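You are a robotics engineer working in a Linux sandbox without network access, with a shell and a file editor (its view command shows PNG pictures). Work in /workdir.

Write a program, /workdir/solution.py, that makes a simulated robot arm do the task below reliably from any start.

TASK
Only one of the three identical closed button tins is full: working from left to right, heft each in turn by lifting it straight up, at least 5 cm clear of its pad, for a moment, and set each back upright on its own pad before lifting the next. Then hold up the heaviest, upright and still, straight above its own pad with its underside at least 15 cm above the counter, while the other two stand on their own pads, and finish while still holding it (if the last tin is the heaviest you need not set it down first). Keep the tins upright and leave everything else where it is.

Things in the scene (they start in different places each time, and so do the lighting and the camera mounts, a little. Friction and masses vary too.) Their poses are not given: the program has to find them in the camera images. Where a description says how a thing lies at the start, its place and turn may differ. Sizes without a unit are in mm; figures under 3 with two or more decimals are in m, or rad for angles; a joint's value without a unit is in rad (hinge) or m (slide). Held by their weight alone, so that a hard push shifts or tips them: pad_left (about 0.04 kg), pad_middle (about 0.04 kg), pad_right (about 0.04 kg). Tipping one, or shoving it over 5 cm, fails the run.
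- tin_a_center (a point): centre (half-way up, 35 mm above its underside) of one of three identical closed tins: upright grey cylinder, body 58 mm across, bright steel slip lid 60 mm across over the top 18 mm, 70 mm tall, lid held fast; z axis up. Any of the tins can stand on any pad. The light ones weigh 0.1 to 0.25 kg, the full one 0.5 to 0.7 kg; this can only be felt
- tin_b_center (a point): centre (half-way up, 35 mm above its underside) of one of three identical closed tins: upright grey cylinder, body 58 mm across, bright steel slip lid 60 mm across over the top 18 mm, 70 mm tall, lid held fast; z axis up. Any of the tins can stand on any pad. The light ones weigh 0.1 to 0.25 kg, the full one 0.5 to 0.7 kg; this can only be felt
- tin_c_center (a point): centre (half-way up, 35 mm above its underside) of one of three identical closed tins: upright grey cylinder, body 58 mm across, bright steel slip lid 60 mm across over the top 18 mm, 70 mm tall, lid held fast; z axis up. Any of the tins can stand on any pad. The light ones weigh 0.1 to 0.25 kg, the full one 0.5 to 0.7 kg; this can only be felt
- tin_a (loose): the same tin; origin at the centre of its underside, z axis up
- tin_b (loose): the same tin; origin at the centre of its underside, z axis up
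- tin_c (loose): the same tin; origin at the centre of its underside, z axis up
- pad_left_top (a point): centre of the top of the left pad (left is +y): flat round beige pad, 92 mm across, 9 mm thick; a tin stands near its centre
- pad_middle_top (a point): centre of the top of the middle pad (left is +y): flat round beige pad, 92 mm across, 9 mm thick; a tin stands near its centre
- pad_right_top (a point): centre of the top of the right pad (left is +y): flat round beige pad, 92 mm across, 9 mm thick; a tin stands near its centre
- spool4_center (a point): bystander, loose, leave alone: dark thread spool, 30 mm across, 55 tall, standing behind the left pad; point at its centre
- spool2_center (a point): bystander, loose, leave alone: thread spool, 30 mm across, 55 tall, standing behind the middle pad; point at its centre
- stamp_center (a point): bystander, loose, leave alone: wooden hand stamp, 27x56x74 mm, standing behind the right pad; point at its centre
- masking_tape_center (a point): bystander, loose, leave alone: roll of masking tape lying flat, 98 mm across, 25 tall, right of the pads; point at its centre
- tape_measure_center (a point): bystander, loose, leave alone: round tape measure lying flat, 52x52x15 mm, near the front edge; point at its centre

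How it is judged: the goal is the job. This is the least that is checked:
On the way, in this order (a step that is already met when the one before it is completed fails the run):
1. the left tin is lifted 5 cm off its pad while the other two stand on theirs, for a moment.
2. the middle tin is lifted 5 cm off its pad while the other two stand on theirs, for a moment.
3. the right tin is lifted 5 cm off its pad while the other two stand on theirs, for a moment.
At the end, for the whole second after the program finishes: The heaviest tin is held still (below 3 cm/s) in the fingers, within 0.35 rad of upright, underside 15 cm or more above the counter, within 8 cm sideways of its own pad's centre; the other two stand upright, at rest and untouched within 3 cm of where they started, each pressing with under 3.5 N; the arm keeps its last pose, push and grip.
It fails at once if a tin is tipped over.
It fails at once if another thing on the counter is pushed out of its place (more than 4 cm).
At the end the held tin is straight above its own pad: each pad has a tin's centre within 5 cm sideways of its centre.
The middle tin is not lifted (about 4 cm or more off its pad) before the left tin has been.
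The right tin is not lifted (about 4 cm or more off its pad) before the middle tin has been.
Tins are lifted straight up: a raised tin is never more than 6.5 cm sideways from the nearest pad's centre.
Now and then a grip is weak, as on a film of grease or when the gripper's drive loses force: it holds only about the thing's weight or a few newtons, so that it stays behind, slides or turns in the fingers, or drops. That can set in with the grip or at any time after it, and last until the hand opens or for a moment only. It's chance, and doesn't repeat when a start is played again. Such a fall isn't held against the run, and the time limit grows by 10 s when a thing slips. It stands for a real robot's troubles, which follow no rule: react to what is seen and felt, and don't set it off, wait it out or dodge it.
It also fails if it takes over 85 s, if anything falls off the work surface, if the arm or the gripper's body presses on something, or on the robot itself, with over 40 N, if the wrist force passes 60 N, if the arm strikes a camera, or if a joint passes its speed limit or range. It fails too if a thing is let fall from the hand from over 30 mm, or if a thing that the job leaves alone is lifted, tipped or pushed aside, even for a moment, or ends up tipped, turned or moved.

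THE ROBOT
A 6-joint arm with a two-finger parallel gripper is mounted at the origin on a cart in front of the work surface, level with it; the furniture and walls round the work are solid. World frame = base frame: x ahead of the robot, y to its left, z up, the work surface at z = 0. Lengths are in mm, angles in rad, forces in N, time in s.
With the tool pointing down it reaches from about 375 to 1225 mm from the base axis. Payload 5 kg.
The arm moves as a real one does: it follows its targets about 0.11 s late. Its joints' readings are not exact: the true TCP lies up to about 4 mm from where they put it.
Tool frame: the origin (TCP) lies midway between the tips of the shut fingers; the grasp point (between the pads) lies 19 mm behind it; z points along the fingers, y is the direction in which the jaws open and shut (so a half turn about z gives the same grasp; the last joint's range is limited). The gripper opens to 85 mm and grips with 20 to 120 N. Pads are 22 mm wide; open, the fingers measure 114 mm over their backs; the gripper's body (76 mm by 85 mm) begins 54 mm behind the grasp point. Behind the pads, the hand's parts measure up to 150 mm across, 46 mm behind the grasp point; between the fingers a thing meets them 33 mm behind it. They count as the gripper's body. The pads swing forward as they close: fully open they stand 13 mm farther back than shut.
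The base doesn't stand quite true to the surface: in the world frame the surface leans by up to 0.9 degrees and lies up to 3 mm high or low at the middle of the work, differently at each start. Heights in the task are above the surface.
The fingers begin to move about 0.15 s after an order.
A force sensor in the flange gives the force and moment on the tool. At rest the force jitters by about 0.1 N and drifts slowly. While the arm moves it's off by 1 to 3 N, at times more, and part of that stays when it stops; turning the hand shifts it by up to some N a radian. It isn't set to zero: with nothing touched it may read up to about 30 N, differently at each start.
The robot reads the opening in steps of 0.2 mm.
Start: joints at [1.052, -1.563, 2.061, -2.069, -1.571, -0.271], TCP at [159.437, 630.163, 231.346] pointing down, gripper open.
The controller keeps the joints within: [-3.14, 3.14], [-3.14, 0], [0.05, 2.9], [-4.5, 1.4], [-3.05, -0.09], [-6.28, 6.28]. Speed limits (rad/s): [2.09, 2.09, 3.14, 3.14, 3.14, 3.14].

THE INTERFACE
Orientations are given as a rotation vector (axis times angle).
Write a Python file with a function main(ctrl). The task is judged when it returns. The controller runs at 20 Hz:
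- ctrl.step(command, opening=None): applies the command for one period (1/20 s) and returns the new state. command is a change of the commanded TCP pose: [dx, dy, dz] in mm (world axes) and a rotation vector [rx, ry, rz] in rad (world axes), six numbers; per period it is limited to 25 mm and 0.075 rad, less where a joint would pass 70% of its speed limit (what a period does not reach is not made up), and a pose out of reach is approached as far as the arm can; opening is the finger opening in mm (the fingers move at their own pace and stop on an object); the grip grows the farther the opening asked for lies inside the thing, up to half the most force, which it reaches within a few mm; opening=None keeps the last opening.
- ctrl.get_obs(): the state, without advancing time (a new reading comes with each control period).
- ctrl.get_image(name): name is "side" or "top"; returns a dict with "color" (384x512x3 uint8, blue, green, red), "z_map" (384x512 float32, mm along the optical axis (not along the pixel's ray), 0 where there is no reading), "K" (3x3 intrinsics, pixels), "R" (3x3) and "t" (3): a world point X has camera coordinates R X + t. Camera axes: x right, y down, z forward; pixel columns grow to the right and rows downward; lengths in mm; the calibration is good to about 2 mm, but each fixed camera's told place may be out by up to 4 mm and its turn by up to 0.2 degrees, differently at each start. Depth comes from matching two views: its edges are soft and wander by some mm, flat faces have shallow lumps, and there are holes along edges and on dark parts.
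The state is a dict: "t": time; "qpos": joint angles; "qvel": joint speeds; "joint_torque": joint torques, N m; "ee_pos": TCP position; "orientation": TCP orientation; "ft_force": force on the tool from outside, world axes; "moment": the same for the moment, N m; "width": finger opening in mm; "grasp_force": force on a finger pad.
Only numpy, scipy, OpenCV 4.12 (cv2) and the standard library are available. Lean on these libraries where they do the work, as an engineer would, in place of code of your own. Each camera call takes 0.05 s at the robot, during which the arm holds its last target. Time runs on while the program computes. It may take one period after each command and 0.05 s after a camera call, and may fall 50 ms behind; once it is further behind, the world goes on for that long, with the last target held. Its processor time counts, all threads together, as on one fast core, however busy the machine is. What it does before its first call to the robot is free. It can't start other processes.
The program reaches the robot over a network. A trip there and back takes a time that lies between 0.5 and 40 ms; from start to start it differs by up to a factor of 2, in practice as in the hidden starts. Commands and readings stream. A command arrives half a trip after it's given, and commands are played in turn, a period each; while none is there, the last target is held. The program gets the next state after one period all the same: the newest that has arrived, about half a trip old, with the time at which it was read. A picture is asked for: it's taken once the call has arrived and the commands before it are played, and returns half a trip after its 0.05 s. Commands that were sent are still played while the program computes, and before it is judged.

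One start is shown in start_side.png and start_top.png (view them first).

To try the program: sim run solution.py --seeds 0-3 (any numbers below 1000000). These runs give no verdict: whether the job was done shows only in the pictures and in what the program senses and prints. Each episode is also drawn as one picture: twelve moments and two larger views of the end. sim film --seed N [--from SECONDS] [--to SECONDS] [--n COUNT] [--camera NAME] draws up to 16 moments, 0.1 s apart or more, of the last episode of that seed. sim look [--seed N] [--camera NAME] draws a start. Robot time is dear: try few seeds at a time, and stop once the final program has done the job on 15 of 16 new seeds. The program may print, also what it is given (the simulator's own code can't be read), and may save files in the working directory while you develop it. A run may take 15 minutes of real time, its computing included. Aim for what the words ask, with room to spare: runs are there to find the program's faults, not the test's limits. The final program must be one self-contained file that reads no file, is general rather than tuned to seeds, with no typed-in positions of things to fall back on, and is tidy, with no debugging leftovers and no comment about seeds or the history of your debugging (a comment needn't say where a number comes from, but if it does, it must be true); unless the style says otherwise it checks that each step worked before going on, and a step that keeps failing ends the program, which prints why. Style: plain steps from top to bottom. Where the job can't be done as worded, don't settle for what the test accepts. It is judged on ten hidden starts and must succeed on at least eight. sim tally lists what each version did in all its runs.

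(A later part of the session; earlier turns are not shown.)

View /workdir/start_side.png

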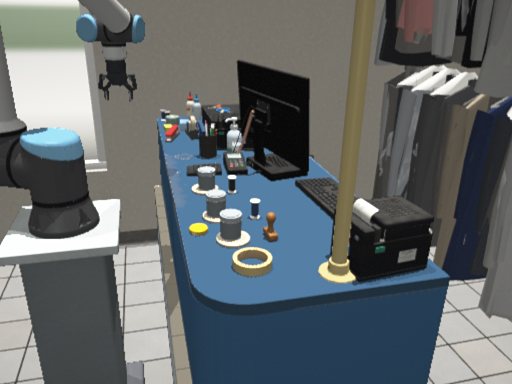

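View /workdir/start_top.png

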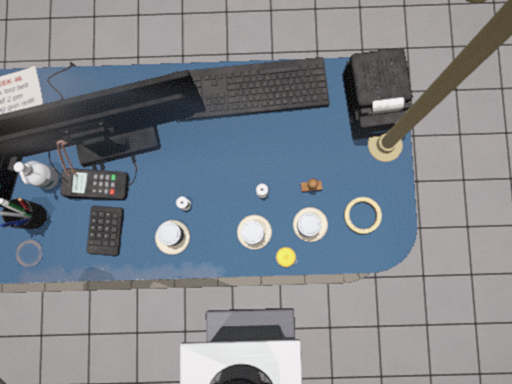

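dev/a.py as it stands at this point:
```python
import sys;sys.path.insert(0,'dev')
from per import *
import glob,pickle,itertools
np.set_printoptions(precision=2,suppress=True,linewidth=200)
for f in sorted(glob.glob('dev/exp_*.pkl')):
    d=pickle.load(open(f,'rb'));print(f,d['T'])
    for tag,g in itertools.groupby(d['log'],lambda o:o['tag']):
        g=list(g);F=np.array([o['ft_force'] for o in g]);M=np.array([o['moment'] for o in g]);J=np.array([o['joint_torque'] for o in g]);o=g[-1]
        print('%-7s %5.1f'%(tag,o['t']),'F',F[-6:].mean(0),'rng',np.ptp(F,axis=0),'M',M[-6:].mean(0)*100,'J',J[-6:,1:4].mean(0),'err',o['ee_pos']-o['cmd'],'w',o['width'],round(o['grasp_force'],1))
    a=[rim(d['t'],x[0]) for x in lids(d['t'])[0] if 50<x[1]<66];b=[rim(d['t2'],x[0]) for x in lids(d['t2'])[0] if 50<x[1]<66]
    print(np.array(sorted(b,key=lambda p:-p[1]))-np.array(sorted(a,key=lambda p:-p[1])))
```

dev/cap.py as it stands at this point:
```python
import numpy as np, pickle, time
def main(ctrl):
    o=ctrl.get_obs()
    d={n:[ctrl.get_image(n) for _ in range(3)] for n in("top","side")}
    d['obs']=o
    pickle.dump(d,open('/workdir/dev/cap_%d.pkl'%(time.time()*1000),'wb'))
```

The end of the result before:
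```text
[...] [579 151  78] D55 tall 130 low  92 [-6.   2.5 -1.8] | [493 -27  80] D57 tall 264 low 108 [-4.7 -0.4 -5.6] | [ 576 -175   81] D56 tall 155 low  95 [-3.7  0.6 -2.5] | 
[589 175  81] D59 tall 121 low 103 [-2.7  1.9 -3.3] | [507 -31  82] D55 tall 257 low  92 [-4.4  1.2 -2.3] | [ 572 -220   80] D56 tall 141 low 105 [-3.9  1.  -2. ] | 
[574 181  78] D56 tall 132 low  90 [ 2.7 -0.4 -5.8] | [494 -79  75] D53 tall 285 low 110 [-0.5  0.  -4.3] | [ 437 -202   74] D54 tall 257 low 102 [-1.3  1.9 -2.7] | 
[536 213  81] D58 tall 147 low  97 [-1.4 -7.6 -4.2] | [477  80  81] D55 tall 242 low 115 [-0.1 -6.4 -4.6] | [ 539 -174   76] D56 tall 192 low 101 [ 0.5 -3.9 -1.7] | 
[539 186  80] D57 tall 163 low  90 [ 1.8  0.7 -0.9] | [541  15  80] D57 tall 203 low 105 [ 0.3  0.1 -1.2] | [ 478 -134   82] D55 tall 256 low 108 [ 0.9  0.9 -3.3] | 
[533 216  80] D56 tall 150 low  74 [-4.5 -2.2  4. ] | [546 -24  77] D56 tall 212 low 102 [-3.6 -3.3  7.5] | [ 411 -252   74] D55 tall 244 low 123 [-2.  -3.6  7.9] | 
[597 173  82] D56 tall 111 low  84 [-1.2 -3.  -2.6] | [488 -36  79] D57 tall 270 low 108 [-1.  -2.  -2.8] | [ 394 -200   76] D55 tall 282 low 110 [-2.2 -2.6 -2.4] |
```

```bash
cd /workdir; cat > solution.py <<'E'
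"""Heft three tins from left to right, then hold up the heaviest.

The tins are found with both cameras, gripped from above and weighed with the
wrist force sensor. A tin that slips is put down, found again and gripped anew.
Units: mm, rad, N, s.
"""
from dataclasses import dataclass

import cv2
import numpy as np
from scipy import ndimage, optimize
from scipy.spatial.transform import Rotation

PERIOD = 0.05
UP = np.array([0.0, 0.0, 1.0])

LID_RADIUS = 30.0
BODY_RADIUS = 29.0
TIN_HEIGHT = 70.0

OPEN = 85.0             # finger opening for the approach
SQUEEZE = 50.0          # opening asked for when gripping
EMPTY_WIDTH = 55.0      # below this there is no tin between the fingers
FIRM_GRIP = 52.0        # least pad force of a sound grip

HOVER = 30.0            # TCP above the lids between grips
GRIP_DEPTH = 38.0       # TCP below the lid's top when gripping
HEFT_LIFT = 72.0
SHOW_LIFT = 175.0
SLIDE_RANGE = 35.0      # farthest a tin can slide down and still be held
DETOUR_RADIUS = 480.0   # the way in passes this close to the base, clear of the clutter

CLEAR_MARGIN = 1.5      # the full tin must feel this much heavier than the others
ATTEMPTS = 5


class Failure(Exception):
    """A step that cannot be completed."""


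@dataclass
class Tin:
    name: str
    home: np.ndarray        # centre of the lid's top at the start
    top: np.ndarray         # where that point is while the tin stands
    side_bias: np.ndarray   # the side camera's reading of that point, less `top`
    weight: float = 0.0


# ---------------------------------------------------------------- seeing

def capture(ctrl, name, frames):
    """Average some frames of a camera, and add each pixel's world point (NaN in holes)."""
    shots = [ctrl.get_image(name) for _ in range(frames)]
    view = dict(shots[0])
    depths = np.stack([shot["z_map"] for shot in shots])
    count = (depths > 0).sum(axis=0)
    depth = np.where(count > 0, depths.sum(axis=0) / np.maximum(count, 1), np.nan)
    rows, cols = np.indices(depth.shape)
    rays = np.stack([cols, rows, np.ones_like(rows)], axis=-1) @ np.linalg.inv(view["K"]).T
    view["depth"] = depth
    view["points"] = (rays * depth[..., None] - view["t"]) @ view["R"]
    view["color"] = np.mean([shot["color"] for shot in shots], axis=0, dtype=np.float32)
    return view


def sideways(points, centre):
    """Horizontal distance of points from a centre."""
    return np.hypot(points[..., 0] - centre[0], points[..., 1] - centre[1])


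def height_map(view):
    """Each pixel's height above a plane fitted to the counter."""
    points = view["points"]
    sample = points[::3, ::3].reshape(-1, 3)
    reach = sideways(sample, (0, 0))
    sample = sample[(np.abs(sample[:, 2]) < 20) & (reach > 375) & (reach < 850)]
    terms = np.c_[sample[:, :2], np.ones(len(sample))]
    flat = np.ones(len(sample), bool)
    for tolerance in (10, 6, 4, 4, 4):
        plane = np.linalg.lstsq(terms[flat], sample[flat, 2], rcond=None)[0]
        flat = np.abs(terms @ plane - sample[:, 2]) < tolerance
    return points[..., 2] - points[..., :2] @ plane[:2] - plane[2]


def centre_on_rim(view, guess):
    """Shift a lid's centre so that its rim lies on the sharpest colour edge."""
    angles = np.linspace(0, 2 * np.pi, 48, endpoint=False)
    spokes = np.c_[np.cos(angles), np.sin(angles), np.zeros_like(angles)]
    steps = np.arange(-6, 6.1, 0.5)
    centres = guess + np.stack(np.meshgrid(steps, steps, [0]), axis=-1).reshape(-1, 3)

    def ring_colours(radius):
        seen = ((centres[:, None] + radius * spokes) @ view["R"].T + view["t"]) @ view["K"].T
        pixels = (seen[..., :2] / seen[..., 2:]).astype(np.float32)
        return cv2.remap(view["color"], pixels, None, cv2.INTER_LINEAR)

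    contrast = np.linalg.norm(ring_colours(LID_RADIUS - 2) - ring_colours(LID_RADIUS + 2), axis=-1)
    return centres[np.sqrt(contrast).mean(axis=1).argmax()]


def lids_from_above(view):
    """Centres of the flat, round, lid-sized patches at the height of a standing tin."""
    height = height_map(view)
    mask = ndimage.binary_fill_holes((height > 58) & (height < 95))
    labels, _ = ndimage.label(ndimage.binary_opening(mask, iterations=2))
    lids = []
    for label, box in enumerate(ndimage.find_objects(labels), 1):
        patch = labels[box] == label
        read = patch & np.isfinite(height[box])
        if read.sum() < 100:
            continue
        points = view["points"][box][read]
        pixel_size = np.median(view["depth"][box][read]) / view["K"][0, 0]
        radius = np.sqrt(patch.sum() / np.pi) * pixel_size
        narrow, wide = np.sqrt(np.linalg.eigvalsh(np.cov(points[:, :2].T)))
        centre = np.r_[points[:, :2].mean(axis=0), np.median(points[:, 2])]
        if (24 < radius < 34 and wide < 1.35 * narrow and points[:, 2].std() < 9
                and sideways(centre, (0, 0)) > 350):
            lids.append(centre_on_rim(view, centre))
    return lids


def fit_wall(view, guess, low, high):
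    """Axis (x, y) of the tin wall near `guess` between two heights, or None if there is none."""
    points = view["points"]
    points = points[(points[..., 2] > low) & (points[..., 2] < high)]
    axis = guess[:2]
    for _ in range(2):
        wall = points[sideways(points, axis) < BODY_RADIUS + 16]
        if len(wall) < 30:
            return None
        fit = optimize.least_squares(lambda c: sideways(wall, c) - BODY_RADIUS, axis,
                                     loss="soft_l1", f_scale=1.5)
        axis = fit.x
    return axis if np.median(np.abs(fit.fun)) < 4 else None


def lid_from_side(view, guess):
    """Centre of the lid of a tin standing near `guess`, or None if there is none."""
    axis = fit_wall(view, guess, guess[2] - 45, guess[2] - 14)
    if axis is None:
        return None
    points = view["points"]
    lid = points[(sideways(points, axis) < 20) & (np.abs(points[..., 2] - guess[2]) < 20)]
    return np.r_[axis, np.median(lid[:, 2])] if len(lid) >= 8 else None


def underside_from_side(view, guess):
    """Centre of the underside of a tin hanging near `guess`, or None if there is none."""
    points = view["points"]
    near = points[(sideways(points, guess) < 45) & (np.abs(points[..., 2] - guess[2]) < 40)]
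    to_camera = (-view["R"].T @ view["t"] - guess)[:2]
    front = near[(near[:, :2] - guess[:2]) @ to_camera > 10 * np.linalg.norm(to_camera)]
    if len(front) < 30:
        return None
    bottom = np.sort(front[:, 2])[3]
    axis = fit_wall(view, guess, bottom + 3, bottom + 30)
    return None if axis is None else np.r_[axis, bottom]


def survey(ctrl):
    """With the arm out of view: each standing tin as (lid centre, side bias), and the points seen."""
    above, side = capture(ctrl, "top", 3), capture(ctrl, "side", 3)
    found = []
    for lid in lids_from_above(above):
        second = lid_from_side(side, lid)
        if second is not None:
            found.append(((lid + second) / 2, (second - lid) / 2))
    return found, above["points"]


def find_tins(ctrl):
    """The three tins from left to right, and the points seen from above."""
    for _ in range(ATTEMPTS):
        found, points = survey(ctrl)
        if len(found) == 3:
            found.sort(key=lambda item: -item[0][1])
            return [Tin(name, top, top, bias)
                    for name, (top, bias) in zip(("left", "middle", "right"), found)], points
    raise Failure(f"saw {len(found)} tins instead of 3")


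def choose_yaw(tins, points):
    """The hand's turn about the vertical (0: jaws along y) that clears the things near every tin."""
    offsets = np.vstack([points[(sideways(points, tin.top) > 48) & (sideways(points, tin.top) < 120)
                                & (points[..., 2] > tin.top[2] - GRIP_DEPTH - 5)] - tin.top
                         for tin in tins])
    if len(offsets) < 5:
        return 0.0
    # Half sizes of the open hand: the fingers beside the tin, the knuckles and body above it.
    outline = np.where(offsets[:, 2:] < 5, (20, 65), (43, 75))

    def merit(yaw):
        local = Rotation.from_euler("z", -yaw).apply(offsets)[:, :2]
        room = np.sort((np.abs(local) - outline).max(axis=1))[4]
        return min(room, 25) - 3 * abs(yaw)

    return max(np.radians(np.arange(-45, 46, 5)), key=merit)


# ---------------------------------------------------------------- moving

class Arm:
    """Smooth, interruptible moves of the TCP with the tool pointing down."""

    def __init__(self, ctrl):
        self.ctrl = ctrl
        self.state = ctrl.get_obs()
        self.target = np.array(self.state["ee_pos"], float)
        self.park = self.target.copy()

    def step(self, target=None, turn=(0, 0, 0), opening=None):
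        target = self.target if target is None else target
        self.state = self.ctrl.step(np.r_[target - self.target, turn], opening)
        self.target = target

    def wait(self, seconds, stop=lambda: False):
        """Hold still; return the mean upward force on the tool, or None if `stop` came true."""
        forces = []
        for _ in range(round(seconds / PERIOD)):
            self.step()
            if stop():
                return None
            forces.append(self.force())
        return float(np.mean(forces))

    def move(self, goal, speed, turn=np.zeros(3), stop=lambda: False):
        """Go to `goal` at a mean `speed`, swinging round the base; False if `stop` came true."""
        start, end = (np.array([np.hypot(x, y), np.arctan2(y, x), z]) for x, y, z in (self.target, goal))
        length = np.linalg.norm((end - start) * (1, max(start[0], end[0]), 1))
        seconds = max(length / speed, np.linalg.norm(turn) / 0.8, 0.4)
        shares = (1 - np.cos(np.linspace(0, np.pi, int(seconds / PERIOD) + 2))) / 2
        for share, change in zip(shares[1:], np.diff(shares)):
            radius, bearing, z = start + share * (end - start)
            self.step(np.array([radius * np.cos(bearing), radius * np.sin(bearing), z]), turn * change)
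            if stop():
                return False
        return True

    def creep_down(self, z, speed, stop):
        """Sink to height `z` at a steady `speed`; False if `stop` came true."""
        while self.target[2] > z + 1e-6:
            if stop():
                return False
            self.step(self.target - UP * min(speed * PERIOD, self.target[2] - z))
        return not stop()

    def go_to(self, goal):
        """Travel to `goal`, come to rest and check the arrival."""
        for _ in range(ATTEMPTS):
            self.move(goal, 260)
            self.wait(0.35)
            if np.linalg.norm(self.state["ee_pos"] - goal) < 2:
                return
            self.target = np.array(self.state["ee_pos"], float)
        raise Failure(f"the arm does not reach {np.round(goal)}")

    def detour(self, tin):
        """The way point between the parking place and the tins."""
        bearing = np.mean([np.arctan2(p[1], p[0]) for p in (self.park, tin.home)])
        bearing = max(bearing, np.arctan2(self.park[1], self.park[0]) - 0.55)
        return np.array([DETOUR_RADIUS * np.cos(bearing), DETOUR_RADIUS * np.sin(bearing), self.park[2]])

    def orientation(self):
        return Rotation.from_rotvec(self.state["orientation"])

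    def force(self):
        return self.state["ft_force"][2]

    def open(self):
        for _ in range(40):
            self.step(opening=OPEN)
            if self.state["width"] > OPEN - 3:
                return
        raise Failure("the fingers do not open")

    def close(self):
        for opening in np.linspace(OPEN - 2, SQUEEZE, 18):
            self.step(opening=opening)
        self.wait(0.2)

    def empty(self):
        return self.state["width"] < EMPTY_WIDTH

    def weak(self):
        return self.empty() or self.state["grasp_force"] < FIRM_GRIP


# ---------------------------------------------------------------- handling one tin

def grip(arm, tin):
    """Grip a standing tin from above; return the force sensor's reading with the hand empty."""
    jaw_axis = arm.orientation().apply((0, 1, 0)) * (1, 1, 0)
    for nudge in (0, 7, -7):
        top = tin.top + nudge * jaw_axis
        arm.go_to(top + HOVER * UP)
        tare = arm.wait(0.4)

        def touching():
            return arm.force() > tare + 6

        # The open fingertips stand 13 mm behind the TCP: go slowly while they pass the rim.
        if (arm.move(top - 5 * UP, 70, stop=touching) and arm.creep_down(top[2] - 21, 16, touching)
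                and arm.move(top - GRIP_DEPTH * UP, 40, stop=touching)):
            break
        print(f"{tin.name} tin: touched something on the way down")
        arm.move(top + HOVER * UP, 70)
    else:
        raise Failure(f"cannot get the fingers round the {tin.name} tin")
    tin.top, tin.side_bias = top, tin.side_bias - nudge * jaw_axis

    for _ in range(ATTEMPTS):
        arm.close()
        if not arm.weak():
            return tare
        print(f"{tin.name} tin: the grip is weak, gripping again")
        arm.open()
    raise Failure(f"cannot get a firm grip on the {tin.name} tin")


def hangs_true(arm, tin):
    """Whether the side camera shows the tin in the hand, neither slid down nor turned."""
    expected = arm.target + (GRIP_DEPTH - TIN_HEIGHT) * UP + tin.side_bias
    seen = underside_from_side(capture(arm.ctrl, "side", 2), expected)
    if seen is None:
        return False
    swing = (seen - expected) @ arm.orientation().apply((1, 0, 0))
    return expected[2] - seen[2] < 8 and abs(swing) < 8


def raise_and_feel(arm, tin, lift):
    """Lift the gripped tin straight up and hold it still over its place.

    Returns the force sensor's reading, or None as soon as the tin is felt or seen to slip.
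    """
    if not arm.move(tin.top + (lift - GRIP_DEPTH) * UP, 75, stop=arm.weak):
        return None
    if sideways(tin.top, tin.home) > 10:
        tin.top = tin.home
        if not arm.move(tin.top + (lift - GRIP_DEPTH) * UP, 50, stop=arm.weak):
            return None
    if arm.wait(0.35, arm.weak) is None:
        return None
    reading = arm.wait(0.5, arm.weak)
    if reading is None or not hangs_true(arm, tin) or arm.wait(PERIOD, arm.weak) is None:
        return None
    return reading


def set_down(arm, tare):
    """Placeholder"""


def set_down(arm, tin, tare):
    """Lower the tin until it is felt to stand, let go and rise; False if it left the fingers early."""
    rest = tin.top[2] - GRIP_DEPTH

    def done():
        return arm.empty() or arm.force() > tare + 4

    for _ in range(ATTEMPTS):
        if arm.target[2] > rest + SLIDE_RANGE + 1:
            arm.move(np.r_[arm.target[:2], rest + SLIDE_RANGE], 90, stop=done)
        # A tin that has slid in the fingers lands early, so the whole last stretch is slow.
        at_limit = arm.creep_down(rest + 2, 15, done) and arm.creep_down(rest - 4, 5, done)
        pressing = arm.wait(0.15) > tare + 1.5
        if at_limit or pressing or arm.empty():
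            break
    else:
        raise Failure(f"cannot feel the {tin.name} tin land")
    placed = not arm.empty()
    arm.open()
    arm.move(np.r_[arm.target[:2], max(arm.target[2], tin.top[2] + HOVER)], 85)
    arm.wait(0.35)
    return placed


def find_again(arm, tin, placed):
    """Update where a tin stands after the hand has let it go."""
    seen = lid_from_side(capture(arm.ctrl, "side", 2), tin.top + tin.side_bias)
    if seen is not None:
        shift = seen - tin.side_bias - tin.top
        if abs(shift[2]) < 6 and sideways(shift, (0, 0)) < 20:
            # The jaws centre a tin, so one that they placed stands right under the hand.
            if placed and sideways(shift, (0, 0)) < 12:
                jaw_axis = arm.orientation().apply((0, 1, 0)) * (1, 1, 0)
                tin.side_bias = tin.side_bias + (shift @ jaw_axis) * jaw_axis
                shift = shift - (shift @ jaw_axis) * jaw_axis
            tin.top = tin.top + shift * (1, 1, 0)
            return

    print(f"{tin.name} tin: not where it was, moving aside to look")
    arm.move(np.r_[arm.target[:2], max(arm.target[2], tin.home[2] + 2 * HOVER)], 85)
    arm.move(arm.detour(tin), 260)
    arm.go_to(arm.park)
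    for _ in range(ATTEMPTS):
        near = [item for item in survey(arm.ctrl)[0] if sideways(item[0], tin.home) < 65]
        if near:
            tin.top, tin.side_bias = near[0]
            arm.move(arm.detour(tin), 260)
            return
    raise Failure(f"the {tin.name} tin no longer stands upright at its pad")


def heft(arm, tin):
    """Lift a tin, weigh it and stand it back in its place; return its weight."""
    weight = None
    for _ in range(ATTEMPTS):
        tare = grip(arm, tin)
        loaded = raise_and_feel(arm, tin, HEFT_LIFT)
        placed = set_down(arm, tin, tare)
        if loaded is None:
            print(f"{tin.name} tin: slipped")
        else:
            weight = (tare + arm.wait(0.3)) / 2 - loaded
        find_again(arm, tin, placed)
        if weight is not None and sideways(tin.top, tin.home) < 15:
            print(f"{tin.name} tin: {weight:.2f} N")
            return weight
    raise Failure(f"the {tin.name} tin keeps slipping")


def hold_up(arm, tin):
    """Lift a tin high above its pad and keep it there."""
    for _ in range(ATTEMPTS):
        tare = grip(arm, tin)
        loaded = raise_and_feel(arm, tin, SHOW_LIFT)
        if loaded is not None and tare - loaded > tin.weight / 2:
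            print(f"holding up the {tin.name} tin ({tare - loaded:.2f} N)")
            return
        print(f"{tin.name} tin: slipped")
        find_again(arm, tin, set_down(arm, tin, tare))
    raise Failure(f"the {tin.name} tin keeps slipping")


# ---------------------------------------------------------------- the job

def do_job(ctrl):
    arm = Arm(ctrl)

    # 1. Find the tins, and a turn of the hand that clears their neighbours.
    tins, points = find_tins(ctrl)
    hand = Rotation.from_euler("xz", (np.pi, choose_yaw(tins, points)))
    arm.move(arm.detour(tins[0]), 260, (hand * arm.orientation().inv()).as_rotvec())

    # 2. Heft each in turn.
    for tin in tins:
        tin.weight = heft(arm, tin)

    # 3. Pick the heaviest; if it is a close call, weigh the two heaviest once more.
    runner_up, heaviest = sorted(tins, key=lambda tin: tin.weight)[1:]
    if heaviest.weight - runner_up.weight < CLEAR_MARGIN:
        for tin in (heaviest, runner_up):
            tin.weight = heft(arm, tin)
        runner_up, heaviest = sorted(tins, key=lambda tin: tin.weight)[1:]
        if heaviest.weight - runner_up.weight < CLEAR_MARGIN:
            raise Failure("no tin feels clearly the heaviest")

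    # 4. Hold it up.
    hold_up(arm, heaviest)


def main(ctrl):
    try:
        do_job(ctrl)
    except Failure as reason:
        print(f"stopped: {reason}")
E
python3 - <<'E'
s=open('/workdir/solution.py').read()
s=s.replace('''def set_down(arm, tare):
    """Placeholder"""


''','')
s=s.replace('''    def detour(self, tin):
        """The way point between the parking place and the tins."""
        bearing = np.mean([np.arctan2(p[1], p[0]) for p in (self.park, tin.home)])
        bearing = max(bearing, np.arctan2(self.park[1], self.park[0]) - 0.55)
''','''    def detour(self):
        """The way point between the parking place and the tins."""
        bearing = np.arctan2(self.park[1], self.park[0]) - DETOUR_SWING
''').replace('detour(tin)','detour()').replace('detour(tins[0])','detour()')
s=s.replace('''DETOUR_RADIUS = 480.0   # the way in passes this close to the base, clear of the clutter
''','''DETOUR_RADIUS = 450.0   # the way in passes this close to the base, clear of the clutter,
DETOUR_SWING = 0.6      # this far round from the parking place
''')
open('/workdir/solution.py','w').write(s)
E
cat > dev/mk.sh <<'X'
# logging build of the solution
(sed 's/^def main(ctrl)/def real_main(ctrl)/' /workdir/solution.py; cat <<'E'

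import pickle,time,sys
_p=print
def main(ctrl):
    log=[];G=globals();ev=[]
    class C:
        def get_obs(s):return ctrl.get_obs()
        def get_image(s,n):return ctrl.get_image(n)
        def step(s,c,o=None):
            r=ctrl.step(c,o);f=sys._getframe(2);log.append(dict(r,tag=f.f_code.co_name+'/'+f.f_back.f_code.co_name));return r
    def pr(*a):
        t=log[-1]['t'] if log else 0;_p('%5.1f'%t,*a);ev.append((t,a))
    G['print']=pr
    def wrap(n,fmt):
        f=G[n]
        def g(*a):
            r=f(*a);pr('    ',n,fmt(a,r));return r
        G[n]=g
    d=lambda a,r:None if r is None else np.round(r-a[1],1)
    wrap('underside_from_side',d);wrap('lid_from_side',d);wrap('choose_yaw',lambda a,r:(round(np.degrees(r)),[t.top.round().tolist() for t in a[0]]))
    try:real_main(C())
    finally:
        pickle.dump(dict(log=log,ev=ev),open('/workdir/dev/log_%d.pkl'%(time.time()*1000),'wb'))
        _p('first Fz %.2f'%log[0]['ft_force'][2])
E
) > /workdir/dev/logged.py
X
sh dev/mk.sh; sim run dev/logged.py --seeds 0-3
```

```text
seed 0: ran (47.79 s, 0.05 s of it while the program computed)
  peaks (forces smoothed over 0.04 s; joint_speed as a share of its limit): {'wrist_N': 11.49, 'joint_speed': 0.34}
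  printed:
      0.0      lid_from_side [-6.6  0.3 -2.1]
      0.0      lid_from_side [-5.5  2.4 -4.5]
      0.0      lid_from_side [-4.6  0.2 -0.7]
      0.0      choose_yaw (0, [[494.0, 102.0, 82.0], [533.0, -59.0, 80.0], [472.0, -259.0, 80.0]])
      8.9      underside_from_side [ 0.8 -0.6  5.1]
     14.1      lid_from_side [1.5 1.6 1.2]
     14.1 left tin: 5.79 N
     20.6      underside_from_side [ 2.1  3.5 -0.8]
     25.8      lid_from_side [ 1.4  2.  -0.4]
     25.8 middle tin: 1.74 N
     32.5      underside_from_side [ 0.1  4.4 -1.2]
     37.7      lid_from_side [ 0.7  2.8 -0.9]
     37.7 right tin: 2.33 N
     46.3      underside_from_side [ 0.3 -0.3  2.2]
     46.5 holding up the left tin (6.49 N)
    first Fz -20.72
seed 1: ran (47.2 s, 0.06 s of it while the program computed)
  peaks (forces smoothed over 0.04 s; joint_speed as a share of its limit): {'wrist_N': 11.51, 'joint_speed': 0.35}
  printed:
      0.0      lid_from_side [ 4.3 -7.5 -0.5]
      0.0      lid_from_side [ 4.5 -4.9 -5.2]
      0.0      lid_from_side [ 5.3 -4.2 -0.6]
      0.0      choose_yaw (0, [[498.0, 261.0, 74.0], [494.0, 2.0, 76.0], [531.0, -259.0, 76.0]])
      8.6      underside_from_side [1.3 2.9 2.1]
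     13.9      lid_from_side [ 1.4  1.4 -0.7]
     13.9 left tin: 1.95 N
     20.8      underside_from_side [-2.   4.5  3.2]
     26.0      lid_from_side [1.1 4.2 0. ]
     26.0 middle tin: 1.80 N
     32.9      underside_from_side [ 0.5  4.3 -3.1]
     38.1      lid_from_side [-0.   4.5 -0.3]
     38.1 right tin: 6.05 N
     45.8      underside_from_side [ 0.7 -0.5  1.6]
     45.9 holding up the right tin (5.93 N)
    first Fz -5.33
seed 2: ran (58.91 s)
  peaks (forces smoothed over 0.04 s; joint_speed as a share of its limit): {'wrist_N': 21.61, 'joint_speed': 0.33}
  printed:
      0.0      lid_from_side [-3.7  1.5 -1.3]
      0.0      lid_from_side [-5.6  0.8 -2.1]
      0.0      lid_from_side [-2.9 -0.6 -0.6]
      0.0      choose_yaw (-5, [[605.0, 188.0, 83.0], [609.0, -6.0, 81.0], [504.0, -198.0, 79.0]])
     13.2 left tin: slipped
     13.2      lid_from_side [ 0.9  2.4 -0.4]
     17.6 left tin: the grip is weak, gripping again
     20.9      underside_from_side [ 2.4 -1.   5.5]
     26.1      lid_from_side [ 0.9  0.2 -0.1]
     26.1 left tin: 1.98 N
     32.7      underside_from_side [-1.   2.6  0.5]
     37.9      lid_from_side [ 0.6  2.9 -0.4]
     37.9 middle tin: 2.08 N
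     44.6      underside_from_side [ 0.8  5.  -0.1]
     49.9      lid_from_side [-0.5  4.   0.9]
     49.9 right tin: 5.56 N
     57.5      underside_from_side [ 0.1  0.7 -3.5]
     57.6 holding up the right tin (5.67 N)
    first Fz -17.74
seed 3: ran (49.59 s)
  peaks (forces smoothed over 0.04 s; joint_speed as a share of its limit): {'wrist_N': 15.79, 'joint_speed': 0.38}
  printed:
      0.0      lid_from_side [ 1.4  2.4 -3.2]
      0.0      lid_from_side [-0.2  1.6 -5.6]
      0.0      lid_from_side [ 3.8  1.5 -5.2]
      0.0      choose_yaw (0, [[381.0, 245.0, 71.0], [471.0, 41.0, 72.0], [492.0, -214.0, 73.0]])
      6.5 left tin: the grip is weak, gripping again
      7.9 left tin: the grip is weak, gripping again
     11.2      underside_from_side [-1.5 -2.   3.7]
     16.5      lid_from_side [ 0.5 -1.   0. ]
     16.5 left tin: 2.55 N
     23.2      underside_from_side [-1.4  0.1  1. ]
     28.4      lid_from_side [-0.5 -0.6  0.2]
     28.4 middle tin: 1.67 N
     35.3      underside_from_side [ 0.   1.8 -2.8]
     40.5      lid_from_side [ 0.2  1.3 -0.4]
     40.5 right tin: 6.85 N
     48.1      underside_from_side [0.  0.7 0.4]
     48.3 holding up the right tin (6.36 N)
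    first Fz 0.63
seed 0 drawn, picture: /workdir/pics/film_27_0.png
seed 1 drawn, picture: /workdir/pics/film_27_1.png
seed 2 drawn, picture: /workdir/pics/film_27_2.png
seed 3 drawn, picture: /workdir/pics/film_27_3.png
4 run
```

View /workdir/pics/film_27_2.png

```bash
cd /workdir; cat > dev/t.py <<'E'
import sys,glob,pickle,numpy as np
np.set_printoptions(precision=1,suppress=True,linewidth=200)
key=sys.argv[1]
d=[d for d in (pickle.load(open(f,'rb')) for f in sorted(glob.glob('dev/log_*.pkl'))) if '%.2f'%d['log'][0]['ft_force'][2]==key][-1]
a,b=map(float,sys.argv[2:4]);n=int(sys.argv[4]) if len(sys.argv)>4 else 1
for o in [o for o in d['log'] if a<o['t']<b][::n]:print('%-24s %.2f'%(o['tag'],o['t']),o['ft_force'],o['moment']*100,'z %.1f w %.1f g %.1f'%(o['ee_pos'][2],o['width'],o['grasp_force']))
E
python3 dev/t.py -17.74 6.3 12 2;echo; python3 dev/t.py -17.74 17.1 17.8;echo; python3 dev/t.py 0.63 6.0 8.2 2
```

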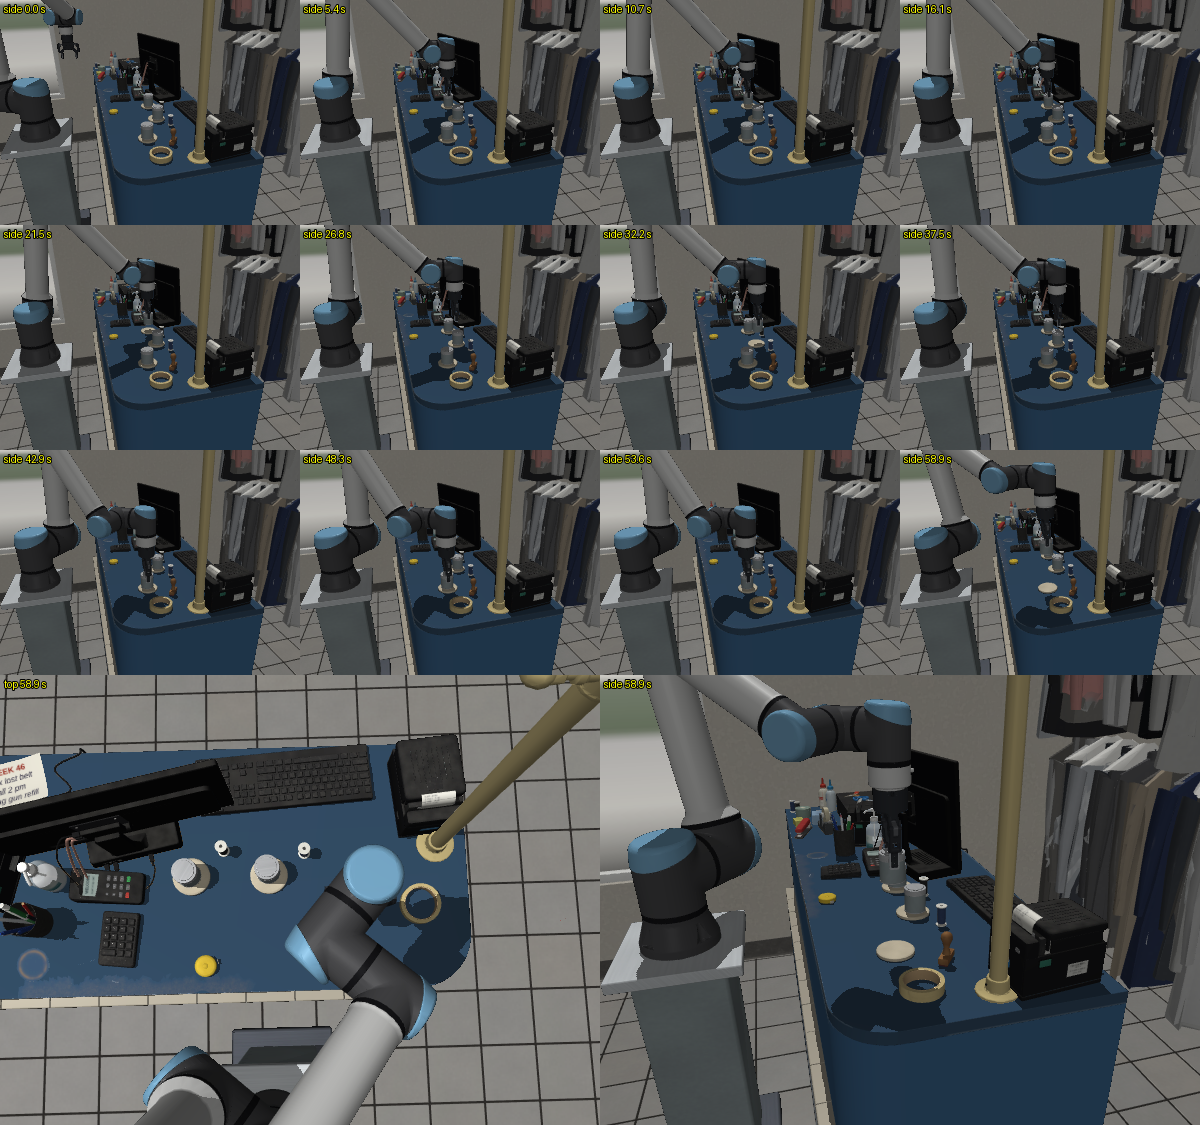

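```text
close/grip               6.32 [ -1.5  -6.  -17.9] [29.9 -4.9 -0.2] z 45.5 w 85.5 g 0.0
close/grip               6.42 [ -1.6  -5.8 -17.8] [30.2 -6.5 -1.1] z 45.2 w 83.0 g 0.0
close/grip               6.52 [ -2.1  -5.8 -17.7] [31.  -7.  -1.4] z 45.2 w 79.3 g 0.0
close/grip               6.62 [ -1.9  -5.9 -17.7] [30.2 -6.7 -1.2] z 45.2 w 75.3 g 0.0
close/grip               6.72 [ -1.7  -5.7 -17.7] [30.8 -5.7 -0.6] z 45.2 w 71.5 g 0.0
close/grip               6.82 [ -1.7  -5.7 -17.7] [30.7 -6.7 -2. ] z 45.2 w 67.5 g 0.0
close/grip               6.92 [ -1.7  -5.7 -17.6] [30.9 -6.3 -0.9] z 45.2 w 63.7 g 0.0
close/grip               7.02 [ -2.9  -6.2 -14.5] [31.  19.5 -0.6] z 45.2 w 59.9 g 3.9
close/grip               7.12 [ -3.   -5.9 -11.2] [32.5 14.4 -1. ] z 45.6 w 58.6 g 62.7
wait/close               7.22 [ -2.9  -5.7 -11.3] [33.1 13.2 -1.7] z 45.6 w 58.6 g 62.7
wait/close               7.32 [ -3.3  -5.8 -11.4] [33.1 12.5 -1.9] z 45.6 w 58.6 g 62.7
move/raise_and_feel      7.42 [ -1.5  -5.6 -18.2] [ 35.1 -17.1  -2.5] z 45.7 w 58.6 g 64.1
move/raise_and_feel      7.52 [ -1.9  -5.4 -20.5] [30.7 -5.2 -1.7] z 47.2 w 58.6 g 64.4
move/raise_and_feel      7.62 [ -2.   -6.  -19.7] [31.1 -6.9 -1.5] z 52.1 w 58.6 g 64.4
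move/raise_and_feel      7.72 [ -1.9  -5.5 -21. ] [31.4 -5.7 -1.3] z 59.9 w 58.6 g 64.4
move/raise_and_feel      7.82 [ -2.8  -5.4 -19.6] [31.3 -7.3 -2.1] z 69.7 w 58.6 g 64.4
move/raise_and_feel      7.92 [ -2.1  -5.7 -19.8] [31.7 -5.3 -0.9] z 80.7 w 58.6 g 64.4
move/raise_and_feel      8.02 [ -2.   -5.5 -19.1] [30.6 -6.3 -2. ] z 91.6 w 58.6 g 64.4
move/raise_and_feel      8.12 [ -1.8  -5.  -18.7] [31.1 -6.5 -1.5] z 101.6 w 58.6 g 64.4
move/raise_and_feel      8.22 [ -2.4  -5.5 -19.5] [31.5 -6.8 -2.3] z 109.6 w 58.6 g 64.4
move/raise_and_feel      8.32 [ -1.9  -5.3 -19.6] [32.6 -6.5 -0.7] z 114.7 w 58.6 g 64.4
wait/raise_and_feel      8.42 [ -1.6  -5.5 -19.6] [31.6 -5.6 -0.9] z 116.7 w 58.6 g 64.4
wait/raise_and_feel      8.52 [ -1.5  -5.6 -19.9] [31.3 -5.8 -0.7] z 117.1 w 58.6 g 64.4
wait/raise_and_feel      8.62 [ -1.8  -5.7 -20. ] [32.2 -5.8 -1. ] z 117.0 w 58.6 g 64.4
wait/raise_and_feel      8.72 [ -1.6  -5.6 -20. ] [32.1 -7.1 -0.9] z 117.0 w 58.6 g 64.4
wait/raise_and_feel      8.82 [ -1.5  -5.6 -20. ] [31.8 -6.2 -1.5] z 117.0 w 58.6 g 64.4
wait/raise_and_feel      8.92 [ -1.8  -5.7 -19.8] [34.  -5.1 -0.9] z 117.0 w 59.3 g 27.1
move/set_down            9.02 [ -2.4  -5.8 -19. ] [31.2 -3.4 -1.3] z 116.6 w 58.4 g 65.9
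move/set_down            9.12 [ -1.9  -5.5 -17.7] [31.  -6.1 -1.4] z 112.0 w 58.4 g 65.9
move/set_down            9.22 [ -1.4  -5.4 -20. ] [31.1 -6.2 -1.4] z 101.8 w 58.4 g 65.9
move/set_down            9.32 [ -2.3  -5.5 -19.8] [30.8 -7.5 -2. ] z 90.2 w 58.4 g 65.9
creep_down/set_down      9.42 [ -2.5  -5.4 -20. ] [30.4 -5.2 -1.8] z 82.4 w 58.4 g 65.9
creep_down/set_down      9.52 [ -2.4  -5.9 -19.3] [30.4 -7.1 -1.6] z 79.4 w 58.4 g 65.9
creep_down/set_down      9.62 [ -2.4  -5.4 -19. ] [29.8 -7.  -2.2] z 77.8 w 58.4 g 65.9
creep_down/set_down      9.72 [ -1.6  -5.4 -18.5] [29.4 -6.4 -1.1] z 76.3 w 58.4 g 65.9
creep_down/set_down      9.82 [ -2.5  -5.4 -19.6] [30.3 -6.5 -2. ] z 74.8 w 58.4 g 65.9
creep_down/set_down      9.92 [ -2.3  -5.9 -19.7] [31.4 -7.1 -1.8] z 73.3 w 58.4 g 65.9
creep_down/set_down      10.02 [ -2.4  -5.3 -19.1] [30.4 -7.  -1.4] z 71.9 w 58.4 g 65.9
creep_down/set_down      10.12 [ -1.7  -5.7 -19.8] [30.7 -6.4 -2. ] z 70.4 w 58.4 g 65.9
creep_down/set_down      10.22 [ -2.   -5.5 -19.2] [30.5 -7.2 -1.9] z 68.9 w 58.4 g 65.9
creep_down/set_down      10.32 [ -1.7  -5.5 -19.7] [31.  -6.6 -1. ] z 67.4 w 58.4 g 65.9
creep_down/set_down      10.42 [ -2.3  -5.5 -19. ] [30.3 -6.5 -1.7] z 65.9 w 58.4 g 65.9
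creep_down/set_down      10.52 [ -2.2  -5.3 -19.4] [30.3 -7.4 -1.6] z 64.4 w 58.4 g 65.9
creep_down/set_down      10.62 [ -2.   -5.4 -19.4] [30.8 -6.4 -2. ] z 62.9 w 58.4 g 65.9
creep_down/set_down      10.72 [ -1.4  -4.6 -19.2] [30.  -5.6 -0.5] z 61.4 w 58.4 g 65.9
creep_down/set_down      10.82 [ -1.9  -5.9 -19.1] [30.6 -6.9 -1.7] z 59.9 w 58.4 g 65.9
creep_down/set_down      10.92 [ -2.   -5.8 -19. ] [31.7 -6.4 -1.4] z 58.4 w 58.4 g 65.9
creep_down/set_down      11.02 [ -2.1  -5.9 -19. ] [30.6 -6.1 -1.5] z 56.9 w 58.4 g 65.9
creep_down/set_down      11.12 [ -2.4  -5.2 -18.8] [30.1 -6.1 -1.6] z 55.4 w 58.4 g 65.9
creep_down/set_down      11.22 [ -2.1  -5.1 -18.7] [29.4 -6.4 -1.8] z 53.9 w 58.4 g 65.9
creep_down/set_down      11.32 [ -2.4  -5.6 -18.6] [30.8 -6.8 -2. ] z 52.4 w 58.4 g 65.9
creep_down/set_down      11.42 [ -1.9  -5.3 -18.7] [29.3 -6.9 -2.8] z 50.9 w 58.4 g 65.9
creep_down/set_down      11.52 [ -1.9  -5.6 -19.5] [30.5 -6.9 -1.3] z 49.4 w 58.4 g 65.9
wait/set_down            11.62 [-4.6 -5.7  1. ] [50.9 54.1  1. ] z 48.5 w 58.4 g 67.9
wait/set_down            11.72 [-4.7 -6.3  4. ] [58.3 61.3  0.7] z 48.5 w 58.4 g 68.1
open/set_down            11.82 [-4.6 -6.4  4. ] [57.4 61.6  1.4] z 48.5 w 58.4 g 68.1
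open/set_down            11.92 [ -2.2  -5.5 -17.3] [30.6 -0.7 -2. ] z 47.8 w 64.2 g 0.0

close/grip               17.12 [ -2.2  -5.5 -17.9] [30.1 -6.7 -2.1] z 45.2 w 67.5 g 0.0
close/grip               17.18 [ -2.3  -5.6 -17.7] [30.7 -6.8 -1.7] z 45.2 w 65.7 g 0.0
close/grip               17.23 [ -2.2  -5.3 -17.7] [29.9 -6.8 -2.8] z 45.2 w 63.7 g 0.0
close/grip               17.27 [ -2.4  -5.5 -17.8] [30.1 -6.8 -2.4] z 45.2 w 61.7 g 0.0
close/grip               17.32 [ -3.2  -5.6 -14.9] [25.5 13.8 -1.5] z 45.2 w 59.9 g 3.9
close/grip               17.38 [ -3.5  -5.3 -12.6] [32.4 19.8 -2.4] z 45.5 w 58.8 g 52.7
close/grip               17.43 [ -3.3  -5.5 -11.4] [31.9 13.4 -2.1] z 45.6 w 58.6 g 62.8
wait/close               17.48 [ -2.9  -5.5 -11.5] [33.5 12.6 -1.2] z 45.6 w 58.6 g 62.8
wait/close               17.52 [ -3.1  -5.5 -11.7] [33.1 12.5 -2. ] z 45.6 w 58.6 g 62.8
wait/close               17.57 [ -3.   -5.4 -11.5] [33.  12.1 -1.8] z 45.6 w 58.6 g 62.8
wait/close               17.62 [ -2.4  -5.6 -17.9] [34.3 -1.6 -1.5] z 45.4 w 59.5 g 20.4
open/grip                17.68 [ -1.9  -5.6 -17.5] [ 27.3 -12.3  -2.3] z 45.3 w 59.7 g 6.1
open/grip                17.73 [ -2.1  -5.5 -17.3] [ 28.4 -12.2  -1.7] z 45.2 w 59.7 g 4.7
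open/grip                17.77 [ -2.   -5.6 -17.3] [28.9 -9.7 -1.7] z 45.2 w 59.7 g 4.6

close/grip               6.01 [ 6.5 -1.4  0.5] [-2.9 -8.9 -0.4] z 32.7 w 65.7 g 0.0
close/grip               6.11 [ 6.4 -1.4  0.6] [-2.1 -8.6  0.2] z 32.7 w 61.7 g 0.0
close/grip               6.21 [ 4.6 -2.   8.3] [-11.6  38.5   0.2] z 33.0 w 58.8 g 56.6
wait/close               6.31 [ 4.6 -1.6  9.2] [-10.9  35.4  -0.3] z 33.0 w 58.8 g 62.1
wait/close               6.41 [ 6.9 -1.2  5. ] [  6.3 -18.    0.8] z 33.0 w 58.6 g 63.5
open/grip                6.51 [ 6.7 -1.3  1.3] [ -0.1 -18.   -0.9] z 32.8 w 59.5 g 16.2
open/grip                6.61 [ 6.5 -1.3  1.1] [  0.5 -16.6  -0.5] z 32.7 w 59.5 g 15.4
open/grip                6.71 [ 6.3 -1.3  0.7] [-1.9 -9.4  0.3] z 32.7 w 72.4 g 0.0
open/grip                6.81 [ 6.2 -1.   1.2] [-2.6 -8.3  0.2] z 32.7 w 84.4 g 0.0
close/grip               6.91 [ 6.2 -1.3  1. ] [-3.  -8.1  0.6] z 32.7 w 85.0 g 0.0
close/grip               7.01 [ 6.1 -1.3  0.8] [-3.  -8.  -0.1] z 32.7 w 83.0 g 0.0
close/grip               7.11 [ 6.1 -1.3  0.9] [-2.9 -8.1 -0.6] z 32.7 w 79.3 g 0.0
close/grip               7.21 [ 6.2 -1.2  0.9] [-2.3 -8.2 -0.4] z 32.7 w 75.3 g 0.0
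close/grip               7.31 [ 6.1 -1.5  0.7] [-2.2 -8.  -0.7] z 32.7 w 71.5 g 0.0
close/grip               7.41 [ 6.2 -1.2  0.7] [-2.8 -9.6  0.4] z 32.7 w 67.5 g 0.0
close/grip               7.51 [ 6.  -1.5  0.6] [-3.  -9.3  0.5] z 32.7 w 63.7 g 0.0
close/grip               7.61 [ 4.9 -1.5  4. ] [-4.5 21.5  0.5] z 32.7 w 59.9 g 4.0
close/grip               7.71 [ 4.3 -1.6  9.5] [-9.9 36.5 -0.1] z 33.0 w 58.8 g 62.1
wait/close               7.81 [ 6.6 -1.2  3.7] [  7.1 -23.9   0.2] z 33.0 w 58.6 g 63.5
wait/close               7.91 [ 6.  -1.6 -0.1] [ 0.8 -9.6 -0.7] z 32.8 w 59.5 g 15.3
open/grip                8.01 [ 6.5 -1.6  0.8] [ -0.7 -15.7  -0.3] z 32.7 w 59.7 g 7.1
open/grip                8.11 [ 6.3 -1.6  0.9] [-2.8 -7.3 -0.5] z 32.7 w 65.5 g 0.0
```

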